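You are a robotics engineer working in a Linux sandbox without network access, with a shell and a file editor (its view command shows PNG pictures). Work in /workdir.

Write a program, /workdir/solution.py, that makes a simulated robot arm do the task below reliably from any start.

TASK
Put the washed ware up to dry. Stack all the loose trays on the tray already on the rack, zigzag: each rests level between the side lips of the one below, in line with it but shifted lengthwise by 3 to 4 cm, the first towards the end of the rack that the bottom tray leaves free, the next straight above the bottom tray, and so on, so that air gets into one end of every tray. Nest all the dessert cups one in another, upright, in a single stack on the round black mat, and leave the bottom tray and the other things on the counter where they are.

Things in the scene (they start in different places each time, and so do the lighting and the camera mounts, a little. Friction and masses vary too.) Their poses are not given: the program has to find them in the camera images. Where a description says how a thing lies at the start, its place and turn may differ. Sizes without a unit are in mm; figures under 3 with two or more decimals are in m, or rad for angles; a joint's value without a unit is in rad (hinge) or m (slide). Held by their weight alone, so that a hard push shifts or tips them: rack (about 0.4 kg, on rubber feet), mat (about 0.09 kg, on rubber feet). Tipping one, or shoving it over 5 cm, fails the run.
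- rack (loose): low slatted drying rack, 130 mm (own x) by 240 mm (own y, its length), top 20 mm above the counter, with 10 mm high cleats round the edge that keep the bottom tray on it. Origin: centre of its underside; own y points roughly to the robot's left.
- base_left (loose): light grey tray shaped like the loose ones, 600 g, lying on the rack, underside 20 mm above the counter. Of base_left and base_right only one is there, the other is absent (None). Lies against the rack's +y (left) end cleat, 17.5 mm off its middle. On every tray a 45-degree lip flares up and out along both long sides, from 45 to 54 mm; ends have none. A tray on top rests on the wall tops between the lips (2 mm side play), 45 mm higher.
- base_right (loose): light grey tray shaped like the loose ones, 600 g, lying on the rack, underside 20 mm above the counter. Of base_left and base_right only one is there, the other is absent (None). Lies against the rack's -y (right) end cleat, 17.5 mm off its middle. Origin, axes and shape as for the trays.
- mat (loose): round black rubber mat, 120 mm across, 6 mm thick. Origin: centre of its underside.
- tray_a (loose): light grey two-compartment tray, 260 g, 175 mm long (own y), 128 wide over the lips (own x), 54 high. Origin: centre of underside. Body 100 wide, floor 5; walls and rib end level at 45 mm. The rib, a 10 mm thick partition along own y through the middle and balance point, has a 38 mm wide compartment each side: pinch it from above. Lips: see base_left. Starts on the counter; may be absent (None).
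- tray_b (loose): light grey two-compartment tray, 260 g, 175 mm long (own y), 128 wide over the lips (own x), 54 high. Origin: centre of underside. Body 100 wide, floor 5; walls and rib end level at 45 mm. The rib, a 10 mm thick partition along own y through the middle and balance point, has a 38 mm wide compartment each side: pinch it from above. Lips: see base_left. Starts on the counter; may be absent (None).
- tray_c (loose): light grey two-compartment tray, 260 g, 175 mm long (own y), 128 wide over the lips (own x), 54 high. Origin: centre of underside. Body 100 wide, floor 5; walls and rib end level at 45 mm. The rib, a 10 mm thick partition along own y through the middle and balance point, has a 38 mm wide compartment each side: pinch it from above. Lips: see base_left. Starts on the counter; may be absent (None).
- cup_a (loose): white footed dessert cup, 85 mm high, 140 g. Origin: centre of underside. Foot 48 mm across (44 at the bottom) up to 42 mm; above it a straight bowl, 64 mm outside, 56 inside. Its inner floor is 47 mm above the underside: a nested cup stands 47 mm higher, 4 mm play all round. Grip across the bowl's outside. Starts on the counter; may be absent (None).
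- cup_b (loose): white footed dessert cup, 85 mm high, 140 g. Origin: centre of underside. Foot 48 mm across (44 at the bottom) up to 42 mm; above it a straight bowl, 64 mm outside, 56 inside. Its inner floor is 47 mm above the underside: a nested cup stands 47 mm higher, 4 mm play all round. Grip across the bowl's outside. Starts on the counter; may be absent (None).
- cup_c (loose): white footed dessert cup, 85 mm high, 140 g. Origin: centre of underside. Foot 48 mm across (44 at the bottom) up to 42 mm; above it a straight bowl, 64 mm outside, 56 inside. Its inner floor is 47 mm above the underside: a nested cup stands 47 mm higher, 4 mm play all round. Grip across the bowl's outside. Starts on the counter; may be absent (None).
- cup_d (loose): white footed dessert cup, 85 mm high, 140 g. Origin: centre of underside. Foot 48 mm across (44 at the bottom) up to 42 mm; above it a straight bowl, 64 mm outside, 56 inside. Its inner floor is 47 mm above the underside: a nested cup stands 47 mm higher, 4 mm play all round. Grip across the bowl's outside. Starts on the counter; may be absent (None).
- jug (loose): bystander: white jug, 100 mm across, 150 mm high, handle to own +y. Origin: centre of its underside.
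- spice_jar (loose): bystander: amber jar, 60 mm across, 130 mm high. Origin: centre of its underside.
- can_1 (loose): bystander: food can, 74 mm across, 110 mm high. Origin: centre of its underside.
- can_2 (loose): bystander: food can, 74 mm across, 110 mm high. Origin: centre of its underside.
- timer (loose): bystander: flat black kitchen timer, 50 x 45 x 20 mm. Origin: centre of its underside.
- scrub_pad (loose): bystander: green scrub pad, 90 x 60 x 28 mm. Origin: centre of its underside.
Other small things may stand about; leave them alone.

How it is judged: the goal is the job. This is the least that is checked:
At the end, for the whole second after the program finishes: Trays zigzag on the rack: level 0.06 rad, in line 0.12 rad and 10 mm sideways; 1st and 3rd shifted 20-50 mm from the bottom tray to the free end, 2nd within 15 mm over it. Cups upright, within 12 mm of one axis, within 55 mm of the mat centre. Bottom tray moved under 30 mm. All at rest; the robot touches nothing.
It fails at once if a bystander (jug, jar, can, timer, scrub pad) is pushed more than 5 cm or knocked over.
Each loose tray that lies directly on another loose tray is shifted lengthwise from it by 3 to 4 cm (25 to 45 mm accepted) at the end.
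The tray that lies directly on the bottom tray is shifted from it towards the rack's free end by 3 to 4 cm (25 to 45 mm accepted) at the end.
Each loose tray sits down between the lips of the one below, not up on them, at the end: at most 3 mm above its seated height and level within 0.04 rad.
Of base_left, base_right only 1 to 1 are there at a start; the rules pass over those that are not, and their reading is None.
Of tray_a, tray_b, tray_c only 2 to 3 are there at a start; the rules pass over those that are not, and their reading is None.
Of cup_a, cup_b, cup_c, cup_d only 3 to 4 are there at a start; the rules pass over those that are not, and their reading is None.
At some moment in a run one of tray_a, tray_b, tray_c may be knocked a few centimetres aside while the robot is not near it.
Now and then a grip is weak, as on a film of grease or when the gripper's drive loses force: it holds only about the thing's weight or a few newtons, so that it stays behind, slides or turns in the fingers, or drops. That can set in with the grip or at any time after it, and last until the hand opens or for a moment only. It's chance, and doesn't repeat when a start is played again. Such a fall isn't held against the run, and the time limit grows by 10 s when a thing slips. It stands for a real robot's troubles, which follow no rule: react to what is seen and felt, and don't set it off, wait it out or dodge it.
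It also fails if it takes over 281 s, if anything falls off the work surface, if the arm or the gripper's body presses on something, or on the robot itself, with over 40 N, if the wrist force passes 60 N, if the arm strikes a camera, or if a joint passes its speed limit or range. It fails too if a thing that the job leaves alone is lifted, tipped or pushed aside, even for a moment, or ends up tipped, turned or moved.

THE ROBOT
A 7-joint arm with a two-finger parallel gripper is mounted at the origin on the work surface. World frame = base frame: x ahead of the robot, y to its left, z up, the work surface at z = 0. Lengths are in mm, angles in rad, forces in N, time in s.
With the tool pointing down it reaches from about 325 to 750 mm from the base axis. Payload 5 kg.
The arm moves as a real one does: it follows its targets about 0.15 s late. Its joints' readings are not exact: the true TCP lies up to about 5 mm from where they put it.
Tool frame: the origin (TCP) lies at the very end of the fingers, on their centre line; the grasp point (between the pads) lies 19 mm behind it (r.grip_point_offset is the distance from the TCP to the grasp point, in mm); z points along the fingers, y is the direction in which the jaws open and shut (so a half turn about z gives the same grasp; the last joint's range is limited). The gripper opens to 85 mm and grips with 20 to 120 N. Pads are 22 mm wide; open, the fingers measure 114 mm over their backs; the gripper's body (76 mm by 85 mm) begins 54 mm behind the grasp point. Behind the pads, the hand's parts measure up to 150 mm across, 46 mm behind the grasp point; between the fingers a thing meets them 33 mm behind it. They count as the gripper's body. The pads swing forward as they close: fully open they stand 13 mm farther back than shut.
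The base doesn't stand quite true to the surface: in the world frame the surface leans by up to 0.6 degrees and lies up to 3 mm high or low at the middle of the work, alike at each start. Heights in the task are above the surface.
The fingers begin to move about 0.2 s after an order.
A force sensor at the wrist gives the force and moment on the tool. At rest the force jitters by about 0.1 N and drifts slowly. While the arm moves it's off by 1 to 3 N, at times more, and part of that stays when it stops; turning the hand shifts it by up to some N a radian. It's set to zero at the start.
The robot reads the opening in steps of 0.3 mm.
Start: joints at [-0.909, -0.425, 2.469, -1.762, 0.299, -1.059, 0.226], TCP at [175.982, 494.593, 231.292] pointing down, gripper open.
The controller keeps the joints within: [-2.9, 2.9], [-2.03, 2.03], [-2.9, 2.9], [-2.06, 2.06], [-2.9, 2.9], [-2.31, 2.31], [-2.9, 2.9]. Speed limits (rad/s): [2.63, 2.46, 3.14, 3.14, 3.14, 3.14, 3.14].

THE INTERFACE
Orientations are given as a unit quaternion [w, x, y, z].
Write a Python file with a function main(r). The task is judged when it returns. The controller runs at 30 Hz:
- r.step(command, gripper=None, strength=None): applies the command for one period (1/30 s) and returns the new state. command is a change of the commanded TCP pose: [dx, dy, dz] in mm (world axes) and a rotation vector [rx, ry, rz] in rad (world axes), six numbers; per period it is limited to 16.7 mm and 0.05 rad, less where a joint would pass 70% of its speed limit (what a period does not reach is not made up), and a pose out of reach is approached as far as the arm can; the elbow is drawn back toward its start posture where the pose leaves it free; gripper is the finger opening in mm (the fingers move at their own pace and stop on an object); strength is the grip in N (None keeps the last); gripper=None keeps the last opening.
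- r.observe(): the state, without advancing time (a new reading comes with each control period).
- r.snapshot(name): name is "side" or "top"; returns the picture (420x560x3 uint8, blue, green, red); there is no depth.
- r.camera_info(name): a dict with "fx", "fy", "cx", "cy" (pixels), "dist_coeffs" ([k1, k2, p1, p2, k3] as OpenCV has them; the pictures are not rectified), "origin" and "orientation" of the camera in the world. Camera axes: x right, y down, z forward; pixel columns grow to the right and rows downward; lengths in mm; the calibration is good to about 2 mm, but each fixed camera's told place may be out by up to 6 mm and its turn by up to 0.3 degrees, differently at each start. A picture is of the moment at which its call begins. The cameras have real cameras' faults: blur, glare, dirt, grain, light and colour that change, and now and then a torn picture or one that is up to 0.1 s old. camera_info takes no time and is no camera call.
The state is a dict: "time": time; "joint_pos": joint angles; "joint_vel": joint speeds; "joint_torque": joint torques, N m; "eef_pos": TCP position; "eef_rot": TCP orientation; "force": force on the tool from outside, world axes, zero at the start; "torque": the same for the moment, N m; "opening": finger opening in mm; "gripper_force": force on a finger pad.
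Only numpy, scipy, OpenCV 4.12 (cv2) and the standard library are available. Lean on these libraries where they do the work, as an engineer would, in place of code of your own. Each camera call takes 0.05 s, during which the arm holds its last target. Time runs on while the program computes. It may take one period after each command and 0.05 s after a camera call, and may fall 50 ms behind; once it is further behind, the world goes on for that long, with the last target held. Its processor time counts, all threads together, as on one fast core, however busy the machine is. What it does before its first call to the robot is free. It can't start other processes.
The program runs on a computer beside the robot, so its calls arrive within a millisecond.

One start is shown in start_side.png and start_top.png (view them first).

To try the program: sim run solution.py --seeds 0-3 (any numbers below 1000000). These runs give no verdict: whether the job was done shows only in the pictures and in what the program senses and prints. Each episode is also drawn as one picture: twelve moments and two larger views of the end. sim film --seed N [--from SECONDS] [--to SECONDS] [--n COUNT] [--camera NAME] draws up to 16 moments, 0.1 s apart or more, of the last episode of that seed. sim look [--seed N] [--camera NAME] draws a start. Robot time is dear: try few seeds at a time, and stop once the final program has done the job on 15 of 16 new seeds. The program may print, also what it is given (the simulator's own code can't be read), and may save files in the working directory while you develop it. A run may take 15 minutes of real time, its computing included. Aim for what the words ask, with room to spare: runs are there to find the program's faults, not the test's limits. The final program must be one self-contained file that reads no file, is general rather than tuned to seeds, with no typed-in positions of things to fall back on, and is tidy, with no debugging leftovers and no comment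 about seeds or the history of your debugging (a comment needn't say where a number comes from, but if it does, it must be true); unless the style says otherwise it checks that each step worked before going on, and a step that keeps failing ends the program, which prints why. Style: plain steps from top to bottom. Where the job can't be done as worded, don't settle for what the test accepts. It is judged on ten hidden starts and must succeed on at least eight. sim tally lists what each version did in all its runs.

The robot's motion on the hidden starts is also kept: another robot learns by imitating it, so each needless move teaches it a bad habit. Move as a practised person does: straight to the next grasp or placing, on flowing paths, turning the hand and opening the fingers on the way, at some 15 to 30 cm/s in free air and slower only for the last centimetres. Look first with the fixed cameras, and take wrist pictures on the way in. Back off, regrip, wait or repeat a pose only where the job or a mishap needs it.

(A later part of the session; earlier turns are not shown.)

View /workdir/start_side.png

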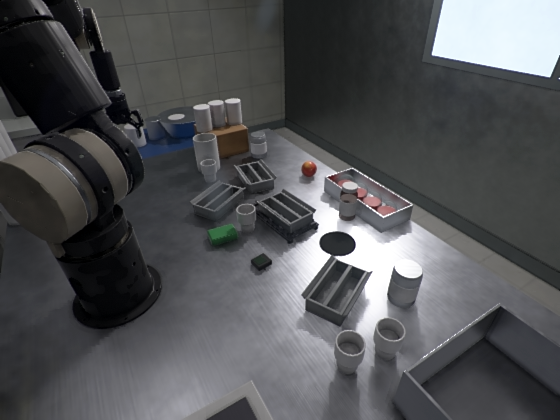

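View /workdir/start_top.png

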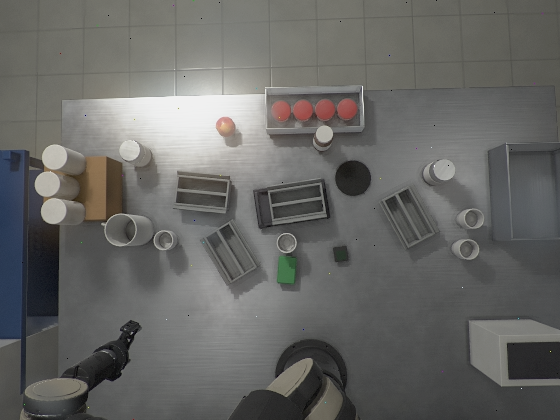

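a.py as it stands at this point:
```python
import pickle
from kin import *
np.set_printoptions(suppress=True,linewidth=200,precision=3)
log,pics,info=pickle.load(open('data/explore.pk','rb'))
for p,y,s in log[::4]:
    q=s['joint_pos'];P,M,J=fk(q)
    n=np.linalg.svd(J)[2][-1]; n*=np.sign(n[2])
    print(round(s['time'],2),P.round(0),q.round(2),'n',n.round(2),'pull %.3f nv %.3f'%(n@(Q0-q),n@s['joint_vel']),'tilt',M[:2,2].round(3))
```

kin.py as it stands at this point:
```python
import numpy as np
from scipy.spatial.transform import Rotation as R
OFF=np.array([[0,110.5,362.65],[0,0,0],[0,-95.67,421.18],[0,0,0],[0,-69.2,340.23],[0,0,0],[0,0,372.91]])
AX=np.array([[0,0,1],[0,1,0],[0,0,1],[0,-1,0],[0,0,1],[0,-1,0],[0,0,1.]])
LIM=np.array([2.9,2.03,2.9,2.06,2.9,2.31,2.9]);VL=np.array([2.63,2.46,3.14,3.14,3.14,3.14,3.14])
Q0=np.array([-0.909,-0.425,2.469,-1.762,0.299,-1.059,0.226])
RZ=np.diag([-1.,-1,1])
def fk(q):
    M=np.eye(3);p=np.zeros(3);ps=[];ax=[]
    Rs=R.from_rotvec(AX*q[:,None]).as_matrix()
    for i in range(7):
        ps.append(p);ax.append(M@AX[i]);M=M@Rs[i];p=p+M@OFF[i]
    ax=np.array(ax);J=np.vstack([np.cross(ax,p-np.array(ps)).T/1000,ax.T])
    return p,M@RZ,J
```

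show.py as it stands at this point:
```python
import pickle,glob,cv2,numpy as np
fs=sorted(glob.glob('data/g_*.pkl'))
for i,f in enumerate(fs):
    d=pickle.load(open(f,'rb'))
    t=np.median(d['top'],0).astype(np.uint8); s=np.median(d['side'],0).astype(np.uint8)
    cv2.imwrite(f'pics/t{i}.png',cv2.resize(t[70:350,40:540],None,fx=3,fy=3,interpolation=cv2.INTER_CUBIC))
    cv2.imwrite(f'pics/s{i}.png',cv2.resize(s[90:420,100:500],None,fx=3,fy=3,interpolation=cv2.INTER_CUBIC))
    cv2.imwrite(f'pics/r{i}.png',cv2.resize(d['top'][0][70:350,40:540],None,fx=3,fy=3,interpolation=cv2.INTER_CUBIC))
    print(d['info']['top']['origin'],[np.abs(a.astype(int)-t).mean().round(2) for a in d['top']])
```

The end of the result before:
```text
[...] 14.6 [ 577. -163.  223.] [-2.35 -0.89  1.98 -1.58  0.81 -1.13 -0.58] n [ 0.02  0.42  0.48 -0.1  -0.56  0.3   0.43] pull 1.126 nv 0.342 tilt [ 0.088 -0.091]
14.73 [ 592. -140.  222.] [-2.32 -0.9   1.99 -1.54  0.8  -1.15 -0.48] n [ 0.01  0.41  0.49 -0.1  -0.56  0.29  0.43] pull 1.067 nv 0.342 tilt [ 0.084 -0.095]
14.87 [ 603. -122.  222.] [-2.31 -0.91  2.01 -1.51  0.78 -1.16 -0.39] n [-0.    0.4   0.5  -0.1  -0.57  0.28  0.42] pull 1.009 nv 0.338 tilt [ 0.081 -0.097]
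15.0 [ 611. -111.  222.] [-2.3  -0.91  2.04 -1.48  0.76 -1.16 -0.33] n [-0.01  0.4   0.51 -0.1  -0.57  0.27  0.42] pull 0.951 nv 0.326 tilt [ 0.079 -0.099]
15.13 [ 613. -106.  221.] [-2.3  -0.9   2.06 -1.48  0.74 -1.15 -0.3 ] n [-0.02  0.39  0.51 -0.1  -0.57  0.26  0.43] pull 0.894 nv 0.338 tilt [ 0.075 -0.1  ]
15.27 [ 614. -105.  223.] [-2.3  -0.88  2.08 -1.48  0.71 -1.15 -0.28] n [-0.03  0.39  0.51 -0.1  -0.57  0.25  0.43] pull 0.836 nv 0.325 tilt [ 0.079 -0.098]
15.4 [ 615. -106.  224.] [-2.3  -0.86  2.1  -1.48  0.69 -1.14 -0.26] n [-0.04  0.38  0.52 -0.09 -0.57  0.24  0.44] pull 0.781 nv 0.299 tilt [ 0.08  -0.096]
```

```bash
cd /workdir; cat > a.py <<'E'
import pickle,glob,cv2,numpy as np
from scipy.spatial.transform import Rotation as R
fs=sorted(glob.glob('data/g_*.pkl'))
out=[]
for i,f in enumerate(fs):
    d=pickle.load(open(f,'rb'));c=d['info']['top']
    t=np.median(d['top'],0).astype(np.uint8)
    X,Y=np.meshgrid(np.arange(800,150,-2.5),np.arange(700,-700,-2.5),indexing='ij')
    P=np.stack([X,Y,X*0+60],-1).reshape(-1,3)
    Rm=R.from_quat(c['orientation'],scalar_first=True).inv()
    K=np.array([[c['fx'],0,c['cx']],[0,c['fy'],c['cy']],[0,0,1]])
    uv=cv2.projectPoints(P,Rm.as_rotvec(),-Rm.apply(c['origin']),K,c['dist_coeffs'])[0].reshape(*X.shape,2).astype('f4')
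    o=cv2.remap(t,uv,None,cv2.INTER_CUBIC)
    for rr in(400,500,700): cv2.circle(o,(280,320),int(rr/2.5),(0,255,255),1)
    for a in(-.8,-.9): cv2.line(o,(280,320),(int(280-400*np.sin(a)),int(320-400*np.cos(a))),(0,0,255))
    cv2.putText(o,str(i),(5,20),0,.7,(0,0,255),2)
    out.append(o)
cv2.imwrite('pics/a.png',np.vstack([np.hstack(out[i:i+3]) for i in range(0,18,3)]))
E
python3 a.py
```

View /workdir/pics/a.png

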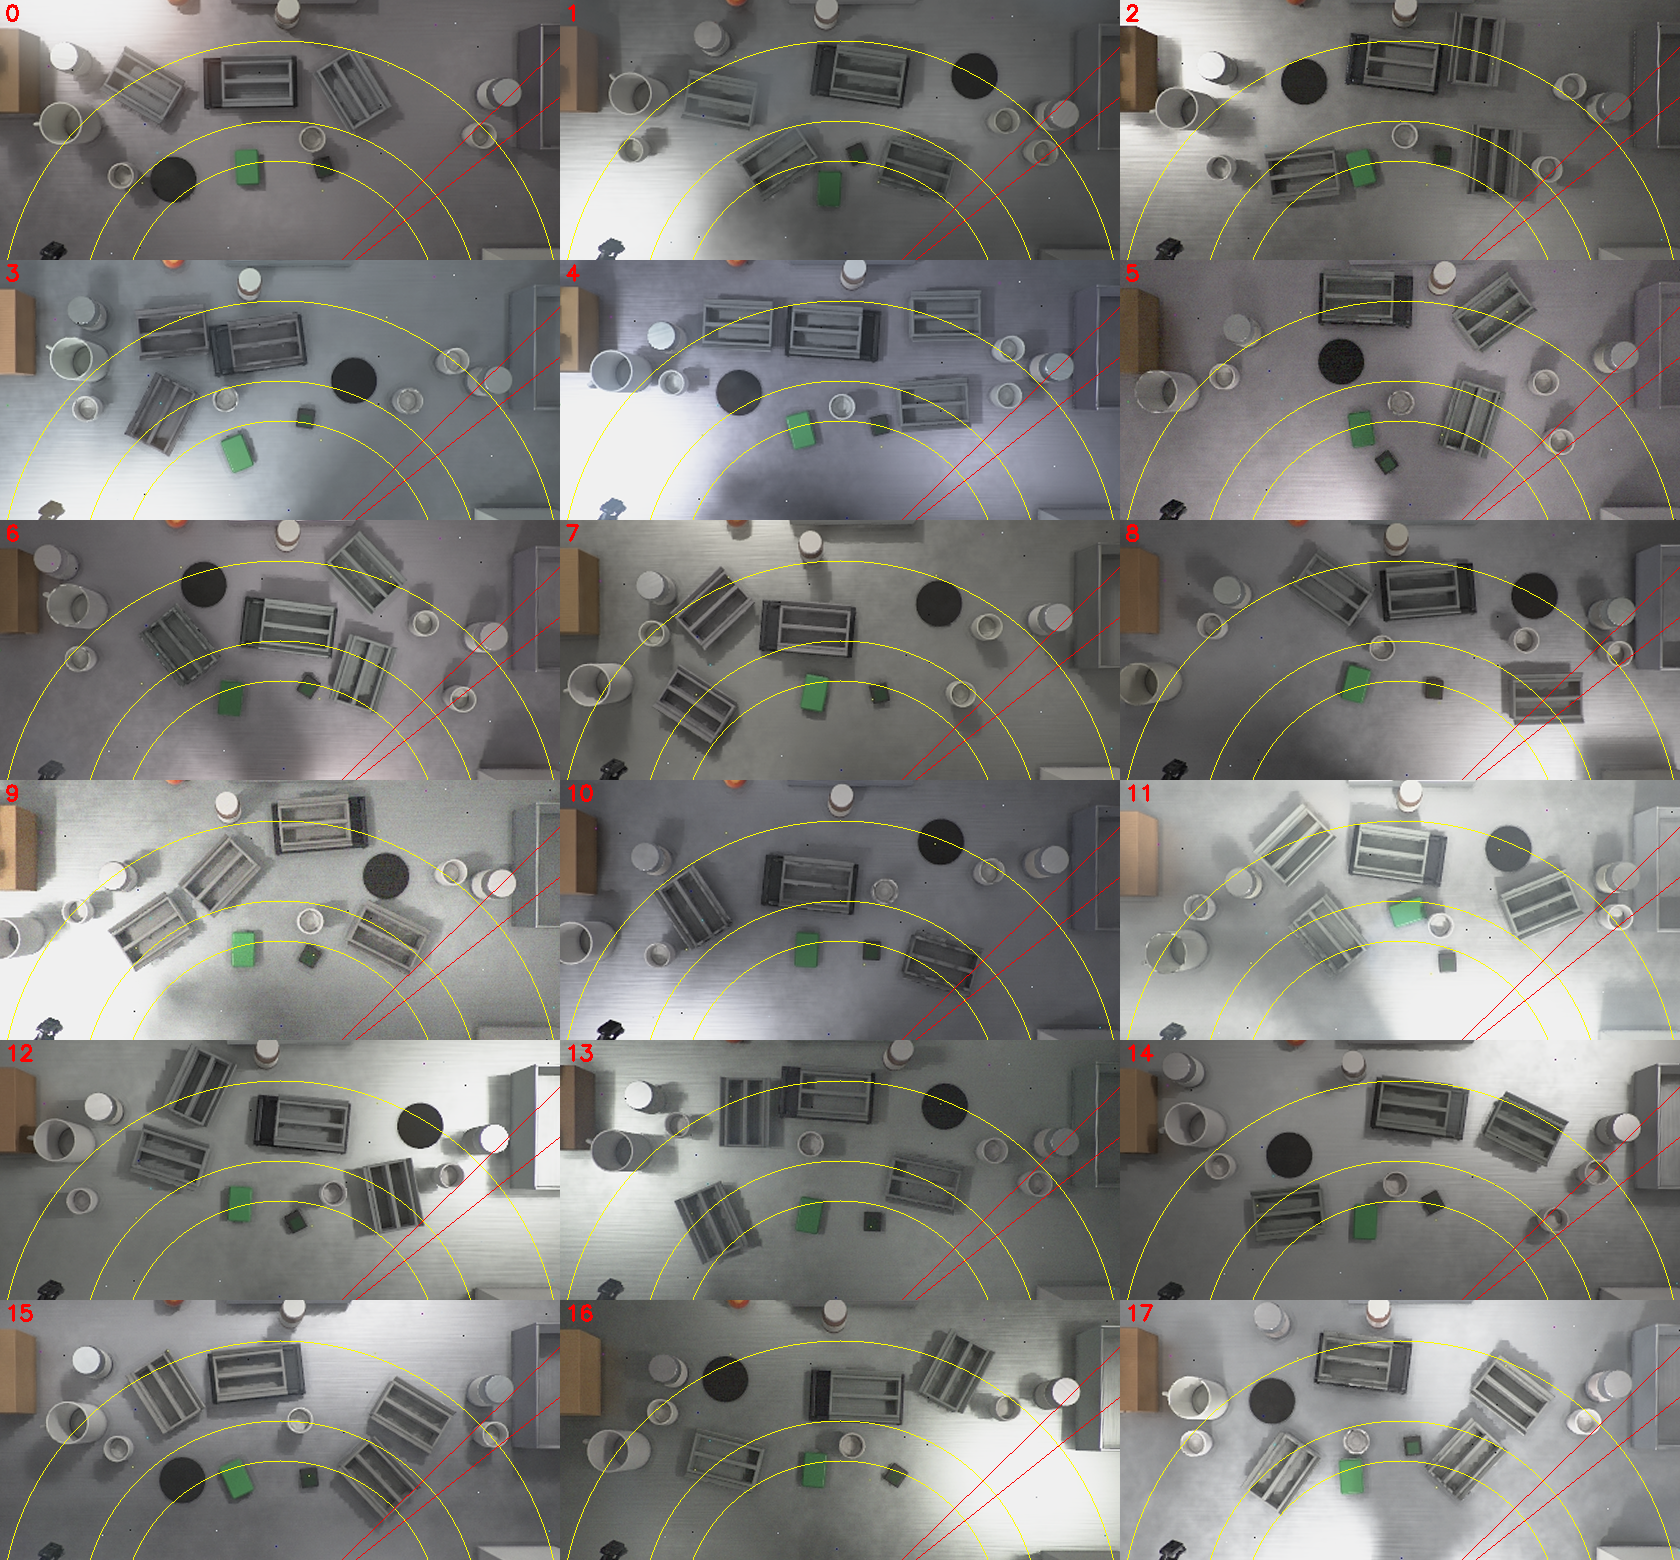

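```bash
cd /workdir; cat > a.py <<'E'
from kin import *
np.set_printoptions(suppress=True,linewidth=200,precision=2)
def ik(q,p,M,it=30):
    for _ in range(it):
        P,C,J=fk(q);e=np.r_[(p-P)/1000,R.from_matrix(M@C.T).as_rotvec()]
        if np.abs(e).max()<1e-6:break
        d=np.linalg.pinv(J)@e; q=q+d*min(1,.2/np.abs(d).max())
    return q
M=np.diag([1.,-1,-1])
for z in(20,50,150,250):
  for r in(400,430,470,520,580,650,720,760):
    q=np.array([-2.07,-0.46,2.35,-1.78,0.37,-1.06,0.14]);p=np.array([r,0,z])
    q=ik(q,p,M,60);tr=[]
    for sgn in(1,-1):
        qq=q.copy();n0=None
        for k in range(70):
            n=np.linalg.svd(fk(qq)[2])[2][-1]
            n*=np.sign(n[2])*sgn if n0 is None else np.sign(n@n0)
            n0=n;qq=ik(qq+.05*n,p,M)
            if abs(qq[2])>2.9 or abs(qq[1])>1.5: break
            tr.append(qq)
    tr=np.array(tr);ok=tr[(np.abs(tr[:,1:])<LIM[1:]).all(1)]
    nom=tr[np.argmin(np.linalg.norm((tr-Q0)[:,1:6],axis=1))]
    print(z,r,'nom',nom,'best',ok[np.argmax(ok[:,0])] if len(ok) else None,'q3max ok',ok[:,2].max().round(2) if len(ok) else None)
E
python3 a.py
cat > b.py <<'E'
import pickle
from kin import *
np.set_printoptions(suppress=True,linewidth=200,precision=3)
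log,pics,info=pickle.load(open('data/explore.pk','rb'))
A=[];b=[]
for p,y,s in log:
    t=s['time']
    if not(t<5 or 8.1<t<8.6 or 9.1<t<9.35 or 13.5<t): continue
    q=s['joint_pos'];P,M,J=fk(q)
    n=np.linalg.svd(J)[2][-1]; n*=np.sign(n[2])
    A.append(n*(Q0-q));b.append(n@s['joint_vel'])
A=np.array(A);b=np.array(b)
x=np.linalg.lstsq(A,b,rcond=None)[0];print(x,np.std(A@x-b))
import itertools
res=[]
for m in itertools.product([0,1],repeat=7):
    if sum(m):
        a=A@m;k=a@b/(a@a);res.append((np.std(a*k-b),m,k))
print(*sorted(res)[:5],sep='\n')
E
python3 b.py
```

```text
20 400 nom [-2.2  -0.64  2.82 -2.29  0.69 -0.3   0.02] best None q3max ok None
20 430 nom [-2.23 -0.68  2.79 -2.19  0.65 -0.37  0.01] best None q3max ok None
20 470 nom [-2.28 -0.73  2.77 -2.06  0.59 -0.45  0.04] best [-2.07 -1.39  1.94 -1.97  1.54 -1.16 -0.85] q3max ok 2.77
20 520 nom [-2.35 -0.8   2.77 -1.89  0.52 -0.55  0.07] best [-2.13 -1.42  1.91 -1.8   1.5  -1.21 -0.75] q3max ok 2.9
20 580 nom [-2.43 -0.88  2.78 -1.67  0.45 -0.68  0.11] best [-2.21 -1.44  1.91 -1.59  1.44 -1.23 -0.61] q3max ok 2.9
20 650 nom [-2.52 -1.    2.77 -1.38  0.42 -0.84  0.13] best [-2.33 -1.46  1.93 -1.3   1.36 -1.26 -0.43] q3max ok 2.88
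20 720 nom [-2.61 -1.15  2.78 -1.02  0.38 -1.03  0.18] best [-2.47 -1.46  2.03 -0.96  1.2  -1.27 -0.2 ] q3max ok 2.87
20 760 nom [-2.67 -1.26  2.79 -0.76  0.37 -1.17  0.22] best [-2.58 -1.47  2.15 -0.69  1.04 -1.3  -0.03] q3max ok 2.88
50 400 nom [-2.12 -0.57  2.72 -2.3   0.64 -0.38  0.06] best None q3max ok None
50 430 nom [-2.17 -0.62  2.7  -2.2   0.61 -0.44  0.04] best None q3max ok None
50 470 nom [-2.24 -0.67  2.71 -2.07  0.55 -0.52  0.07] best [-2.05 -1.26  1.96 -1.97  1.41 -1.1  -0.78] q3max ok 2.64
50 520 nom [-2.32 -0.74  2.72 -1.89  0.49 -0.62  0.09] best [-2.12 -1.3   1.95 -1.8   1.37 -1.15 -0.68] q3max ok 2.89
50 580 nom [-2.41 -0.83  2.75 -1.67  0.44 -0.74  0.12] best [-2.21 -1.35  1.94 -1.59  1.34 -1.21 -0.56] q3max ok 2.87
50 650 nom [-2.51 -0.95  2.75 -1.37  0.41 -0.89  0.14] best [-2.32 -1.39  1.95 -1.3   1.28 -1.26 -0.4 ] q3max ok 2.89
50 720 nom [-2.6  -1.11  2.77 -1.01  0.38 -1.08  0.18] best [-2.47 -1.41  2.04 -0.95  1.15 -1.3  -0.19] q3max ok 2.89
50 760 nom [-2.66 -1.22  2.78 -0.74  0.36 -1.22  0.22] best [-2.59 -1.42  2.17 -0.69  1.   -1.33 -0.01] q3max ok 2.88
150 400 nom [-1.74 -0.33  2.21 -2.3   0.42 -0.69  0.17] best None q3max ok None
150 430 nom [-1.91 -0.35  2.38 -2.2   0.37 -0.71  0.22] best [-1.9  -0.96  1.84 -2.06  1.1  -1.09 -0.62] q3max ok 1.84
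150 470 nom [-2.07 -0.44  2.5  -2.05  0.38 -0.77  0.2 ] best [-1.96 -0.78  2.06 -1.97  0.87 -0.95 -0.35] q3max ok 2.87
150 520 nom [-2.21 -0.55  2.56 -1.86  0.39 -0.84  0.16] best [-2.06 -0.94  2.01 -1.78  0.97 -1.09 -0.41] q3max ok 2.87
150 580 nom [-2.34 -0.68  2.61 -1.62  0.4  -0.95  0.14] best [-2.18 -1.07  1.99 -1.55  1.02 -1.21 -0.38] q3max ok 2.9
150 650 nom [-2.48 -0.82  2.69 -1.31  0.37 -1.09  0.17] best [-2.32 -1.19  1.98 -1.25  1.06 -1.34 -0.29] q3max ok 2.88
150 720 nom [-2.6  -1.    2.73 -0.93  0.36 -1.27  0.2 ] best [-2.49 -1.25  2.08 -0.88  0.99 -1.42 -0.09] q3max ok 2.89
150 760 nom [-2.67 -1.13  2.75 -0.63  0.36 -1.42  0.24] best [-2.62 -1.28  2.24 -0.58  0.85 -1.48  0.08] q3max ok 2.89
250 400 nom [-1.48 -0.42  1.63 -2.1   0.48 -1.07 -0.09] best [ 0.65  0.57 -0.78 -1.58  0.42 -1.17 -0.22] q3max ok 1.63
250 430 nom [-1.57 -0.35  1.79 -2.04  0.4  -1.06  0.04] best [ 0.55  0.56 -0.66 -1.52  0.36 -1.19 -0.17] q3max ok 1.79
250 470 nom [-1.9  -0.16  2.38 -1.97  0.13 -1.06  0.41] best [-1.78 -0.35  2.06 -1.93  0.35 -1.07  0.13] q3max ok 2.87
250 520 nom [-2.11 -0.38  2.45 -1.76  0.27 -1.1   0.26] best [-1.99 -0.65  2.03 -1.71  0.62 -1.19 -0.13] q3max ok 2.89
250 580 nom [-2.28 -0.55  2.53 -1.51  0.33 -1.19  0.19] best [-2.16 -0.85  2.02 -1.45  0.77 -1.32 -0.19] q3max ok 2.88
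250 650 nom [-2.45 -0.74  2.6  -1.17  0.37 -1.32  0.18] best [-2.34 -1.01  2.03 -1.13  0.87 -1.46 -0.15] q3max ok 2.88
250 720 nom [-2.61 -0.95  2.66 -0.73  0.39 -1.51  0.22] best [-2.55 -1.11  2.18 -0.69  0.82 -1.58  0.04] q3max ok 2.88
250 760 nom [-2.74 -1.15  2.8  -0.27  0.32 -1.74  0.31] best [-2.73 -1.18  2.66 -0.25  0.45 -1.74  0.29] q3max ok 2.87
[-0.048 -1.376 -0.221  0.396  2.472  1.493 -0.207] 0.013872303799840547
(np.float64(0.016439688431101773), (0, 1, 1, 1, 1, 0, 0), np.float64(0.47673983790022817))
(np.float64(0.017440975869356404), (0, 1, 1, 0, 1, 0, 0), np.float64(0.48406423811213944))
(np.float64(0.019343232290878417), (0, 0, 1, 1, 1, 1, 0), np.float64(0.6086719517034468))
(np.float64(0.019452697173727385), (0, 0, 1, 1, 1, 0, 0), np.float64(0.6568799539146902))
(np.float64(0.020289657289609294), (0, 0, 1, 0, 1, 0, 0), np.float64(0.6709882719604621))
```

```bash
cd /workdir; cat >> kin.py <<'E'
def ik(q,p,M,it=30):
    for _ in range(it):
        P,C,J=fk(q);e=np.r_[(p-P)/1000,R.from_matrix(M@C.T).as_rotvec()]
        if np.abs(e).max()<1e-6:break
        d=np.linalg.pinv(J)@e; q=q+d*min(1,.2/np.abs(d).max())
    return q
MASK=np.array([0,1,1,1,1,1,0])
E
cat > a.py <<'E'
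from kin import *
import matplotlib; matplotlib.use('Agg')
E
python3 a.py; cat > a.py <<'E'
from kin import *
np.set_printoptions(suppress=True,linewidth=200,precision=2)
M=np.diag([1.,-1,-1])
for z,r in((50,440),(50,580),(50,720),(250,440),(250,600)):
    q=np.array([0.3,0.6,-.4,-1.6,0.37,-1.06,0.14]);p=np.array([r,0,z])
    q=ik(q,p,M,60);print('z r',z,r);n0=None
    for k in range(330):
        n=np.linalg.svd(fk(q)[2])[2][-1]
        n*=np.sign(n[2]) if n0 is None else np.sign(n@n0)
        n0=n;q=ik(q+.05*n,p,M)
        if k%12==0:
            w=(q+np.pi)%(2*np.pi)-np.pi
            print(w,'pull %.2f'%(n@(MASK*(Q0-w))),'ok' if (np.abs(w)<LIM)[1:6].all() else '')
E
python3 a.py
```

```text
z r 50 440
[ 0.31  0.74 -0.28 -1.79  0.31 -0.66 -0.14] pull 1.56 ok
[ 0.11  0.62  0.02 -1.93 -0.02 -0.59  0.14] pull 1.18 ok
[-0.14  0.54  0.34 -2.08 -0.32 -0.57  0.43] pull 0.91 
[-0.42  0.5   0.69 -2.22 -0.57 -0.6   0.7 ] pull 0.72 
[-0.71  0.52  1.08 -2.34 -0.76 -0.69  0.95] pull 0.50 
[-0.96  0.66  1.48 -2.42 -0.9  -0.88  1.17] pull 0.07 
[-1.11  0.93  1.81 -2.46 -0.98 -1.22  1.32] pull -0.65 
[-1.14  1.28  2.06 -2.47 -1.01 -1.63  1.41] pull -1.28 
[-1.1   1.63  2.29 -2.46 -1.01 -2.05  1.47] pull -1.78 
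[-1.    1.95  2.55 -2.44 -0.98 -2.47  1.52] pull -2.07 
[-0.81  2.19  2.86 -2.38 -0.93 -2.86  1.59] pull -1.96 
[-0.65  2.29  3.12 -2.31 -0.66 -3.12  1.84] pull 0.03 
[-0.66  2.3  -3.13 -2.25 -0.23  3.09  2.24] pull 0.81 
[-0.69  2.29  3.11 -2.18  0.19  3.03  2.66] pull 0.72 
[-0.74  2.25  3.01 -2.11  0.6   2.96  3.07] pull 0.69 
[-0.81  2.19  2.85 -2.05  0.98  2.86 -2.81] pull 0.86 
[-0.9   2.08  2.63 -2.02  1.34  2.68 -2.45] pull 1.47 
[-1.    1.87  2.35 -2.03  1.62  2.39 -2.22] pull 2.34 
[-1.08  1.57  2.07 -2.04  1.81  2.01 -2.13] pull 2.47 ok
[-1.1   1.25  1.8  -2.05  1.96  1.61 -2.15] pull 1.93 ok
[-1.05  0.95  1.5  -2.04  2.12  1.25 -2.26] pull 0.93 ok
[-0.91  0.73  1.14 -2.03  2.31  0.95 -2.46] pull -0.34 ok
[-0.7   0.62  0.76 -2.    2.53  0.76 -2.72] pull -1.40 ok
[-0.46  0.59  0.38 -1.97  2.79  0.65 -3.  ] pull -2.16 ok
[-0.22  0.61  0.04 -1.94  3.1   0.59  2.99] pull -2.78 
[ 0.01  0.67 -0.26 -1.93 -2.84  0.58  2.68] pull 0.37 ok
[ 0.23  0.78 -0.55 -1.92 -2.47  0.63  2.39] pull -0.18 ok
[ 0.42  0.94 -0.83 -1.92 -2.12  0.77  2.13] pull -1.22 ok
z r 50 580
[ 0.2   0.92 -0.2  -1.33  0.2  -0.91 -0.04] pull 1.83 ok
[ 0.01  0.81  0.14 -1.48 -0.14 -0.86  0.19] pull 1.36 ok
[-0.23  0.74  0.5  -1.64 -0.43 -0.87  0.44] pull 0.96 ok
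[-0.49  0.75  0.87 -1.79 -0.69 -0.94  0.67] pull 0.55 ok
[-0.74  0.85  1.25 -1.9  -0.92 -1.12  0.89] pull -0.04 ok
[-0.9   1.09  1.6  -1.96 -1.11 -1.42  1.04] pull -0.86 ok
[-0.94  1.39  1.9  -1.98 -1.27 -1.8   1.1 ] pull -1.61 ok
[-0.89  1.7   2.17 -1.96 -1.46 -2.18  1.07] pull -2.21 ok
[-0.75  1.94  2.44 -1.91 -1.74 -2.48  0.9 ] pull -2.43 
[-0.6   2.05  2.65 -1.81 -2.13 -2.62  0.59] pull -2.20 
[-0.45  2.09  2.82 -1.68 -2.55 -2.63  0.24] pull -2.13 
[-0.31  2.11  3.02 -1.54 -2.95 -2.57 -0.09] pull -2.18 
[-0.16  2.09 -3.   -1.4   2.95 -2.43 -0.37] pull 4.70 
[ 0.02  2.04 -2.67 -1.26  2.6  -2.24 -0.57] pull 4.92 
[ 0.18  1.94 -2.3  -1.15  2.27 -2.01 -0.67] pull 4.84 ok
[ 0.31  1.79 -1.92 -1.07  1.94 -1.76 -0.69] pull 4.52 ok
[ 0.39  1.61 -1.54 -1.04  1.59 -1.52 -0.65] pull 4.06 ok
[ 0.42  1.42 -1.17 -1.06  1.23 -1.31 -0.56] pull 3.50 ok
[ 0.4   1.23 -0.82 -1.12  0.86 -1.12 -0.41] pull 2.89 ok
[ 0.31  1.05 -0.47 -1.22  0.49 -0.99 -0.22] pull 2.29 ok
[ 0.17  0.9  -0.14 -1.35  0.14 -0.9  -0.  ] pull 1.74 ok
[-0.03  0.79  0.2  -1.51 -0.19 -0.86  0.24] pull 1.29 ok
[-0.28  0.74  0.56 -1.67 -0.48 -0.88  0.48] pull 0.89 ok
[-0.54  0.76  0.94 -1.81 -0.74 -0.97  0.71] pull 0.46 ok
[-0.77  0.88  1.32 -1.92 -0.95 -1.16  0.92] pull -0.18 ok
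[-0.91  1.14  1.66 -1.97 -1.14 -1.48  1.06] pull -1.00 ok
[-0.94  1.45  1.95 -1.98 -1.3  -1.86  1.1 ] pull -1.73 ok
[-0.87  1.75  2.22 -1.96 -1.5  -2.24  1.05] pull -2.29 ok
z r 50 720
[ 0.08  1.2  -0.03 -0.65  0.03 -1.29  0.07] pull 2.10 ok
[-0.06  1.09  0.35 -0.84 -0.33 -1.26  0.22] pull 1.53 ok
[-0.25  1.04  0.73 -1.03 -0.65 -1.28  0.39] pull 0.89 ok
[-0.46  1.08  1.13 -1.2  -0.94 -1.39  0.56] pull 0.10 ok
[-0.61  1.24  1.52 -1.29 -1.24 -1.61  0.68] pull -0.89 ok
[-0.65  1.47  1.87 -1.31 -1.55 -1.89  0.68] pull -1.79 ok
[-0.59  1.67  2.2  -1.25 -1.9  -2.12  0.54] pull -2.25 ok
[-0.46  1.78  2.49 -1.12 -2.3  -2.22  0.29] pull -2.30 ok
[-0.33  1.83  2.78 -0.95 -2.7  -2.2   0.03] pull -2.34 ok
[-0.21  1.82  3.1  -0.77 -3.09 -2.09 -0.17] pull -2.53 
[-0.1   1.79 -2.82 -0.61  2.8  -1.93 -0.3 ] pull 5.08 ok
[-0.02  1.74 -2.42 -0.49  2.42 -1.77 -0.34] pull 4.84 ok
[ 0.05  1.69 -2.01 -0.41  2.02 -1.64 -0.32] pull 4.43 ok
[ 0.11  1.62 -1.6  -0.38  1.61 -1.53 -0.27] pull 3.96 ok
[ 0.15  1.54 -1.18 -0.38  1.2  -1.45 -0.2 ] pull 3.49 ok
[ 0.17  1.44 -0.78 -0.42  0.78 -1.4  -0.13] pull 3.03 ok
[ 0.15  1.32 -0.38 -0.52  0.38 -1.34 -0.04] pull 2.57 ok
[ 0.07  1.19  0.01 -0.67 -0.01 -1.29  0.08] pull 2.05 ok
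[-0.07  1.08  0.39 -0.86 -0.36 -1.25  0.23] pull 1.47 ok
[-0.27  1.04  0.77 -1.05 -0.67 -1.28  0.41] pull 0.82 ok
[-0.48  1.09  1.16 -1.21 -0.97 -1.4   0.58] pull 0.01 ok
[-0.62  1.26  1.55 -1.3  -1.26 -1.64  0.69] pull -0.99 ok
[-0.65  1.49  1.91 -1.31 -1.58 -1.92  0.67] pull -1.85 ok
[-0.58  1.68  2.23 -1.24 -1.94 -2.14  0.52] pull -2.27 ok
[-0.45  1.79  2.52 -1.1  -2.34 -2.22  0.27] pull -2.30 ok
[-0.32  1.83  2.81 -0.93 -2.74 -2.19  0.01] pull -2.35 ok
[-0.19  1.82  3.13 -0.75 -3.13 -2.08 -0.19] pull -2.56 
[-0.09  1.78 -2.78 -0.6   2.77 -1.92 -0.3 ] pull 5.07 ok
z r 250 440
[ 0.39  0.44 -0.37 -1.57  0.17 -1.16 -0.02] pull 2.13 ok
[ 0.09  0.29  0.04 -1.71 -0.01 -1.14  0.14] pull 1.81 ok
[-0.26  0.19  0.47 -1.84 -0.1  -1.13  0.24] pull 1.50 ok
[-0.63  0.11  0.91 -1.96 -0.1  -1.11  0.32] pull 1.20 ok
[-1.01  0.03  1.36 -2.05 -0.04 -1.09  0.36] pull 0.90 ok
[-1.39 -0.09  1.77 -2.07  0.1  -1.06  0.33] pull 0.59 
[-1.63 -0.37  1.85 -2.01  0.41 -1.06  0.03] pull -0.06 ok
[-1.76 -0.67  1.74 -1.94  0.73 -1.19 -0.31] pull -0.54 ok
[-1.9  -0.98  1.56 -1.87  1.   -1.41 -0.59] pull -1.03 ok
[-2.06 -1.28  1.33 -1.82  1.23 -1.72 -0.8 ] pull -1.56 ok
[-2.26 -1.53  1.06 -1.76  1.43 -2.07 -0.93] pull -2.08 ok
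[-2.5  -1.71  0.74 -1.69  1.64 -2.41 -0.95] pull -2.54 
[-2.71 -1.78  0.42 -1.62  1.95 -2.7  -0.82] pull -2.77 
[-2.86 -1.78  0.18 -1.61  2.35 -2.89 -0.53] pull -2.59 
[-2.92 -1.77  0.05 -1.65  2.77 -3.01 -0.16] pull -2.43 
[-2.95 -1.76 -0.   -1.72 -3.09 -3.1   0.25] pull 2.04 
[-2.95 -1.77  0.02 -1.8  -2.67  3.1   0.66] pull 2.87 
[-2.9  -1.78  0.13 -1.89 -2.28  2.98  1.07] pull 3.21 
[-2.73 -1.78  0.38 -1.98 -2.02  2.72  1.41] pull 3.70 
[-2.48 -1.68  0.7  -2.06 -1.96  2.37  1.62] pull 3.36 
[-2.24 -1.48  0.99 -2.12 -1.98  2.    1.8 ] pull 2.81 
[-2.05 -1.19  1.23 -2.15 -2.07  1.63  2.  ] pull 1.92 
[-1.92 -0.86  1.41 -2.14 -2.26  1.32  2.26] pull 0.69 
[-1.84 -0.55  1.58 -2.1  -2.53  1.12  2.59] pull -0.53 
[-1.87 -0.29  1.83 -2.04 -2.82  1.05  2.95] pull -1.00 ok
[-2.12 -0.19  2.25 -1.97 -2.97  1.06 -3.09] pull -0.33 
[-2.47 -0.21  2.7  -1.88 -3.04  1.08 -2.95] pull -0.65 
[-2.82 -0.27  3.14 -1.75 -3.14  1.13 -2.83] pull -1.36 
z r 250 600
[ 0.18  0.74 -0.18 -1.02  0.13 -1.39  0.02] pull 2.22 ok
[-0.04  0.61  0.23 -1.19 -0.14 -1.36  0.18] pull 1.77 ok
[-0.31  0.54  0.66 -1.36 -0.33 -1.36  0.35] pull 1.32 ok
[-0.6   0.53  1.1  -1.5  -0.48 -1.4   0.53] pull 0.78 ok
[-0.84  0.65  1.54 -1.61 -0.65 -1.52  0.73] pull -0.08 ok
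[-0.93  0.9   1.91 -1.66 -0.85 -1.77  0.93] pull -1.08 ok
[-0.88  1.19  2.21 -1.66 -1.06 -2.12  1.05] pull -1.77 ok
[-0.75  1.45  2.5  -1.63 -1.3  -2.48  1.07] pull -2.29 
[-0.58  1.6   2.73 -1.56 -1.68 -2.73  0.89] pull -2.28 
[-0.46  1.65  2.84 -1.46 -2.12 -2.79  0.56] pull -2.05 
[-0.36  1.66  2.94 -1.34 -2.57 -2.76  0.2 ] pull -2.16 
[-0.26  1.66  3.08 -1.2  -3.01 -2.68 -0.14] pull -2.40 
[-0.15  1.65 -2.98 -1.06  2.85 -2.53 -0.4 ] pull 4.53 
[-0.02  1.61 -2.66 -0.93  2.45 -2.33 -0.55] pull 4.82 
[ 0.11  1.54 -2.29 -0.84  2.08 -2.11 -0.59] pull 4.67 ok
[ 0.22  1.43 -1.9  -0.78  1.71 -1.9  -0.55] pull 4.31 ok
[ 0.3   1.29 -1.51 -0.76  1.33 -1.73 -0.46] pull 3.85 ok
[ 0.34  1.14 -1.11 -0.78  0.95 -1.59 -0.34] pull 3.36 ok
[ 0.32  0.97 -0.72 -0.86  0.58 -1.48 -0.2 ] pull 2.86 ok
[ 0.23  0.8  -0.33 -0.97  0.23 -1.4  -0.04] pull 2.38 ok
[ 0.05  0.65  0.08 -1.13 -0.05 -1.36  0.12] pull 1.92 ok
[-0.21  0.56  0.51 -1.3  -0.27 -1.35  0.29] pull 1.48 ok
[-0.5   0.53  0.95 -1.46 -0.43 -1.38  0.46] pull 0.99 ok
[-0.77  0.59  1.39 -1.58 -0.59 -1.46  0.66] pull 0.27 ok
[-0.92  0.8   1.79 -1.65 -0.78 -1.67  0.86] pull -0.76 ok
[-0.91  1.09  2.11 -1.67 -0.99 -1.99  1.02] pull -1.56 ok
[-0.8   1.37  2.4  -1.65 -1.21 -2.35  1.08] pull -2.13 
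[-0.63  1.57  2.66 -1.59 -1.53 -2.66  0.98] pull -2.40 
Traceback (most recent call last):
  File "/workdir/a.py", line 2, in <module>
    import matplotlib; matplotlib.use('Agg')
    ^^^^^^^^^^^^^^^^^
ModuleNotFoundError: No module named 'matplotlib'
```

```bash
cd /workdir; cat >> kin.py <<'E'
def ctrl(q,cmd,lam=0.01,k=0.5,iters=3):
    P,C,J=fk(q); cmd=np.array(cmd,float)
    p=P+cmd[:3]*min(1,16.7/max(1e-9,np.linalg.norm(cmd[:3]))); M=R.from_rotvec(cmd[3:]*min(1,.05/max(1e-9,np.linalg.norm(cmd[3:])))).as_matrix()@C
    n=np.linalg.svd(J)[2][-1]
    qq=np.clip(q+n*(n@(MASK*(Q0-q)))*k/30,-LIM,LIM)
    for it in range(iters):
        P,C,J=fk(qq);e=np.r_[(p-P)/1000,R.from_matrix(M@C.T).as_rotvec()]
        for _ in range(2):
            d=J.T@np.linalg.solve(J@J.T+lam**2*np.eye(6),e)
            lock=(np.abs(qq)>=LIM-1e-9)&(d*qq>0)
            if not lock.any():break
            J=J*~lock
        qq=np.clip(qq+d,-LIM,LIM)
    d=qq-q
    return q+d*min(1,1/max(1e-9,(np.abs(d)*30/(.7*VL)).max()))
E
cat > a.py <<'E'
import pickle
from kin import *
np.set_printoptions(suppress=True,linewidth=200,precision=2)
log,pics,info=pickle.load(open('data/explore.pk','rb'))
QA=np.array([s['joint_pos'] for _,_,s in log])
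for lam,it in((.003,3),(.01,3),(.01,1),(.02,3),(.05,3),(.05,10),(.02,10),(.1,10)):
    q=Q0.copy();p0=np.array([175.93,494.36,231.16]);y0=2*np.arctan2(.576524,.81708);Q=[]
    for p,y,s in log:
        q=ctrl(q,[*(p-p0),0,0,y-y0],lam,iters=it);p0=p;y0=y;Q.append(q)
    Q=np.array(Q);E=np.abs(Q[:-4]-QA[4:]).max(1)
    print(lam,it,E[::22])
E
python3 a.py
```

```text
0.003 3 [0.   0.01 0.   0.   0.   0.   0.   0.01 0.05 0.05 0.21 0.19 0.13 0.33 0.44 0.39 0.61 0.62 0.67 1.03]
0.01 3 [0.   0.01 0.   0.   0.   0.   0.   0.01 0.05 0.05 0.21 0.19 0.1  0.29 0.32 0.36 0.34 0.33 0.31 0.35]
0.01 1 [0.   0.01 0.01 0.01 0.01 0.01 0.01 0.02 0.09 0.1  0.25 0.23 0.15 0.35 0.35 0.41 0.45 0.44 0.56 0.75]
0.02 3 [0.   0.01 0.   0.   0.   0.   0.   0.01 0.06 0.07 0.22 0.2  0.02 0.07 0.08 0.16 0.12 0.16 0.14 0.15]
0.05 3 [0.   0.01 0.   0.   0.   0.   0.   0.01 0.18 0.24 0.35 0.3  0.14 0.07 0.11 0.24 0.28 0.31 0.26 0.22]
0.05 10 [0.   0.01 0.   0.   0.   0.   0.   0.01 0.06 0.08 0.23 0.21 0.03 0.07 0.09 0.21 0.22 0.23 0.2  0.19]
0.02 10 [0.   0.01 0.   0.   0.   0.   0.   0.01 0.05 0.05 0.21 0.19 0.02 0.07 0.07 0.2  0.2  0.21 0.18 0.17]
0.1 10 [0.   0.01 0.   0.   0.   0.   0.   0.01 0.19 0.25 0.36 0.3  0.14 0.07 0.12 0.25 0.3  0.32 0.27 0.22]
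```

```bash
cd /workdir; python3 - <<'E'
s=open('kin.py').read()
s=s.replace("    qq=np.clip(q+n*(n@(MASK*(Q0-q)))*k/30,-LIM,LIM)\n","    dn=n*(n@(MASK*(Q0-q)))*k/30\n    m=np.where(dn*q>0,LIM-np.abs(q),9).min()\n    qq=np.clip(q+dn*np.clip((m-.15)/.15,0,1),-LIM,LIM)\n").replace("lam=0.01","lam=0.02")
open('kin.py','w').write(s)
E
python3 a.py
cat > b.py <<'E'
from kin import *
from scipy.interpolate import CubicSpline
from multiprocessing import Pool
import itertools
np.set_printoptions(suppress=True,linewidth=200,precision=2)
S=np.array([175.93,494.36,231.16]);Y0=1.229
def run(a,verbose=False):
    rv,az,zv,dy,tilt=a
    V=np.array([rv*np.cos(az),rv*np.sin(az),zv]);E=np.array([560,-50,220.])
    d=np.cumsum([0,np.linalg.norm(V-S),np.linalg.norm(E-V)]);cs=CubicSpline(d,[S,V,E],bc_type='natural')
    n=int(d[-1]/280*30)+15;q=Q0.copy();mx=0;err=0
    for i in range(1,n+30):
        t=min(1,i/n);u=np.interp(t,[0,.1,.2,.8,.9,1],[0,.04,.14,.86,.96,1]);p=cs(u*d[-1])
        b=np.sin(np.pi*u)**2*tilt;a_=np.arctan2(p[1],p[0])
        M=(R.from_rotvec(-b*np.array([-np.sin(a_),np.cos(a_),0]))*R.from_euler('z',Y0+dy*u)).as_matrix()@np.diag([1.,-1,-1])
        P,C,_=fk(q);qn=ctrl(q,np.r_[p-P,R.from_matrix(M@C.T).as_rotvec()],iters=2)
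        mx=max(mx,(np.abs(qn-q)*30/VL).max());q=qn;err=max(err,np.linalg.norm(fk(q)[0]-p))
        if verbose and i%5==0:print(p,q)
    return a,q,mx,err,n
if __name__=='__main__':
    with Pool(4) as P:
        for a,q,mx,err,n in P.map(run,list(itertools.product((250,320,380),(.2,.6),(260,330,420),(-2.5,-1.2,0,1.2),(0,.3)))):
            if q[1]>0:print(a,q,round(mx,2),round(err),n)
E
OMP_NUM_THREADS=1 python3 b.py
```

```text
0.003 3 [0.   0.01 0.   0.   0.   0.   0.   0.01 0.04 0.01 0.02 0.02 0.02 0.33 0.36 0.17 0.39 0.4  0.29 0.32]
0.01 3 [0.   0.01 0.   0.   0.   0.   0.   0.01 0.04 0.01 0.02 0.02 0.04 0.27 0.3  0.34 0.34 0.33 0.3  0.35]
0.01 1 [0.   0.01 0.01 0.01 0.01 0.01 0.01 0.02 0.07 0.04 0.06 0.07 0.07 0.32 0.34 0.38 0.41 0.42 0.54 0.7 ]
0.02 3 [0.   0.01 0.   0.   0.   0.   0.   0.01 0.05 0.03 0.02 0.02 0.02 0.06 0.07 0.1  0.08 0.08 0.11 0.1 ]
0.05 3 [0.   0.01 0.   0.   0.   0.   0.   0.01 0.14 0.12 0.11 0.08 0.04 0.07 0.08 0.15 0.21 0.2  0.12 0.12]
0.05 10 [0.   0.01 0.   0.   0.   0.   0.   0.01 0.05 0.02 0.02 0.02 0.02 0.07 0.08 0.16 0.15 0.14 0.1  0.09]
0.02 10 [0.   0.01 0.   0.   0.   0.   0.   0.01 0.04 0.01 0.02 0.02 0.01 0.07 0.08 0.17 0.1  0.09 0.11 0.1 ]
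0.1 10 [0.   0.01 0.   0.   0.   0.   0.   0.01 0.15 0.12 0.12 0.09 0.04 0.07 0.08 0.15 0.23 0.22 0.13 0.12]
(250, 0.2, 420, -2.5, 0) [-1.02  0.59  1.58 -1.81 -0.6  -1.38  1.96] 0.7 146 108
(250, 0.2, 420, -2.5, 0.3) [-1.01  0.58  1.56 -1.81 -0.6  -1.37  1.95] 0.7 253 108
(250, 0.2, 420, -1.2, 0) [-1.03  0.6   1.6  -1.82 -0.62 -1.39  0.68] 0.7 146 108
(250, 0.2, 420, -1.2, 0.3) [-1.02  0.59  1.57 -1.81 -0.6  -1.37  0.66] 0.7 253 108
(250, 0.2, 420, 0, 0) [-1.04  0.62  1.63 -1.82 -0.63 -1.4  -0.51] 0.7 146 108
(250, 0.2, 420, 0, 0.3) [-1.03  0.6   1.59 -1.81 -0.61 -1.38 -0.53] 0.7 252 108
(250, 0.2, 420, 1.2, 0) [-1.05  0.64  1.66 -1.83 -0.64 -1.42 -1.69] 0.7 146 108
(250, 0.2, 420, 1.2, 0.3) [-1.04  0.61  1.62 -1.82 -0.62 -1.4  -1.71] 0.7 253 108
(250, 0.6, 420, -2.5, 0) [-1.02  0.59  1.58 -1.81 -0.61 -1.38  1.97] 0.7 126 106
(250, 0.6, 420, -2.5, 0.3) [-1.01  0.58  1.56 -1.81 -0.59 -1.36  1.95] 0.7 229 106
(250, 0.6, 420, -1.2, 0) [-1.03  0.61  1.61 -1.82 -0.62 -1.39  0.68] 0.7 126 106
(250, 0.6, 420, -1.2, 0.3) [-1.02  0.59  1.57 -1.81 -0.6  -1.37  0.66] 0.7 229 106
(250, 0.6, 420, 0, 0) [-1.05  0.62  1.64 -1.82 -0.63 -1.41 -0.5 ] 0.7 127 106
(250, 0.6, 420, 0, 0.3) [-1.02  0.59  1.58 -1.81 -0.61 -1.38 -0.54] 0.7 228 106
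(250, 0.6, 420, 1.2, 0) [-1.06  0.64  1.67 -1.83 -0.65 -1.42 -1.68] 0.7 127 106
(250, 0.6, 420, 1.2, 0.3) [-1.03  0.61  1.61 -1.82 -0.62 -1.39 -1.72] 0.7 230 106
(320, 0.2, 420, -2.5, 0) [-1.02  0.59  1.57 -1.81 -0.6  -1.37  1.96] 0.7 67 103
(320, 0.2, 420, -2.5, 0.3) [-1.03  0.6   1.59 -1.82 -0.61 -1.38  1.97] 0.7 186 103
(320, 0.2, 420, -1.2, 0) [-1.03  0.6   1.6  -1.82 -0.62 -1.39  0.68] 0.7 67 103
(320, 0.2, 420, -1.2, 0.3) [-1.04  0.62  1.62 -1.82 -0.62 -1.4   0.69] 0.7 184 103
(320, 0.2, 420, 0, 0) [-1.05  0.62  1.64 -1.82 -0.63 -1.41 -0.5 ] 0.7 68 103
(320, 0.2, 420, 0, 0.3) [-1.05  0.64  1.66 -1.83 -0.64 -1.42 -0.49] 0.7 186 103
(320, 0.2, 420, 1.2, 0) [-1.06  0.65  1.67 -1.83 -0.65 -1.43 -1.68] 0.7 68 103
(320, 0.2, 420, 1.2, 0.3) [-1.06  0.65  1.69 -1.83 -0.66 -1.43 -1.67] 0.7 182 103
(320, 0.6, 330, -2.5, 0) [-0.94  0.52  1.41 -1.78 -0.54 -1.31  1.87] 0.7 25 93
(320, 0.6, 420, -2.5, 0) [-1.02  0.59  1.58 -1.81 -0.61 -1.38  1.97] 0.7 33 100
(320, 0.6, 420, -2.5, 0.3) [-1.01  0.58  1.55 -1.81 -0.59 -1.36  1.95] 0.7 150 100
(320, 0.6, 420, -1.2, 0) [-1.04  0.62  1.62 -1.82 -0.62 -1.4   0.69] 0.7 33 100
(320, 0.6, 420, -1.2, 0.3) [-1.02  0.59  1.57 -1.81 -0.6  -1.37  0.66] 0.7 155 100
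(320, 0.6, 420, 0, 0) [-1.06  0.64  1.66 -1.83 -0.64 -1.42 -0.49] 0.7 33 100
(320, 0.6, 420, 0, 0.3) [-1.02  0.59  1.58 -1.81 -0.61 -1.38 -0.53] 0.7 150 100
(320, 0.6, 420, 1.2, 0) [-1.11  0.86  1.93 -1.86 -0.79 -1.64 -1.52] 0.7 33 100
(320, 0.6, 420, 1.2, 0.3) [-1.03  0.61  1.61 -1.82 -0.62 -1.39 -1.72] 0.7 150 100
(380, 0.2, 330, -2.5, 0) [-0.95  0.53  1.43 -1.78 -0.54 -1.32  1.88] 0.7 23 92
(380, 0.2, 330, -1.2, 0) [-1.    0.57  1.53 -1.8  -0.58 -1.36  0.64] 0.7 19 92
(380, 0.2, 330, 0, 0) [-1.01  0.58  1.55 -1.81 -0.59 -1.36 -0.55] 0.7 15 92
(380, 0.2, 330, 1.2, 0) [-1.02  0.59  1.58 -1.81 -0.6  -1.37 -1.74] 0.7 15 92
(380, 0.2, 420, -2.5, 0) [-1.01  0.58  1.56 -1.81 -0.59 -1.37  1.95] 0.7 16 100
(380, 0.2, 420, -2.5, 0.3) [-1.03  0.6   1.6  -1.82 -0.61 -1.39  1.98] 0.7 128 100
(380, 0.2, 420, -1.2, 0) [-1.03  0.6   1.6  -1.82 -0.61 -1.39  0.68] 0.7 10 100
(380, 0.2, 420, -1.2, 0.3) [-1.04  0.62  1.62 -1.82 -0.63 -1.4   0.69] 0.7 119 100
(380, 0.2, 420, 0, 0) [-1.05  0.63  1.65 -1.82 -0.64 -1.41 -0.49] 0.7 5 100
(380, 0.2, 420, 0, 0.3) [-1.05  0.63  1.65 -1.82 -0.64 -1.41 -0.49] 0.7 119 100
(380, 0.2, 420, 1.2, 0) [-1.09  1.1   2.14 -1.86 -0.92 -1.9  -1.4 ] 0.7 1 100
(380, 0.2, 420, 1.2, 0.3) [-1.06  0.65  1.68 -1.83 -0.65 -1.43 -1.68] 0.7 119 100
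(380, 0.6, 330, -2.5, 0) [-0.99  0.56  1.5  -1.8  -0.57 -1.34  1.92] 0.7 16 90
(380, 0.6, 330, -1.2, 0) [-1.    0.57  1.54 -1.81 -0.59 -1.36  0.64] 0.7 8 90
(380, 0.6, 330, 0, 0) [-1.02  0.58  1.56 -1.81 -0.6  -1.37 -0.54] 0.7 2 90
(380, 0.6, 330, 1.2, 0) [-1.03  0.6   1.59 -1.81 -0.61 -1.38 -1.73] 0.66 0 90
(380, 0.6, 420, -2.5, 0) [-1.    0.57  1.54 -1.8  -0.59 -1.36  1.94] 0.7 14 98
(380, 0.6, 420, -2.5, 0.3) [-1.02  0.59  1.57 -1.81 -0.6  -1.37  1.96] 0.7 80 98
(380, 0.6, 420, -1.2, 0) [-1.03  0.6   1.59 -1.81 -0.61 -1.38  0.67] 0.7 4 98
(380, 0.6, 420, -1.2, 0.3) [-1.03  0.6   1.59 -1.82 -0.61 -1.38  0.67] 0.7 80 98
(380, 0.6, 420, 0, 0) [-1.05  0.62  1.64 -1.82 -0.63 -1.41 -0.5 ] 0.7 0 98
(380, 0.6, 420, 0, 0.3) [-1.04  0.61  1.62 -1.82 -0.62 -1.39 -0.51] 0.7 80 98
(380, 0.6, 420, 1.2, 0) [-1.07  0.66  1.69 -1.83 -0.66 -1.44 -1.67] 0.58 0 98
(380, 0.6, 420, 1.2, 0.3) [-1.05  0.63  1.64 -1.82 -0.63 -1.41 -1.7 ] 0.7 82 98
```

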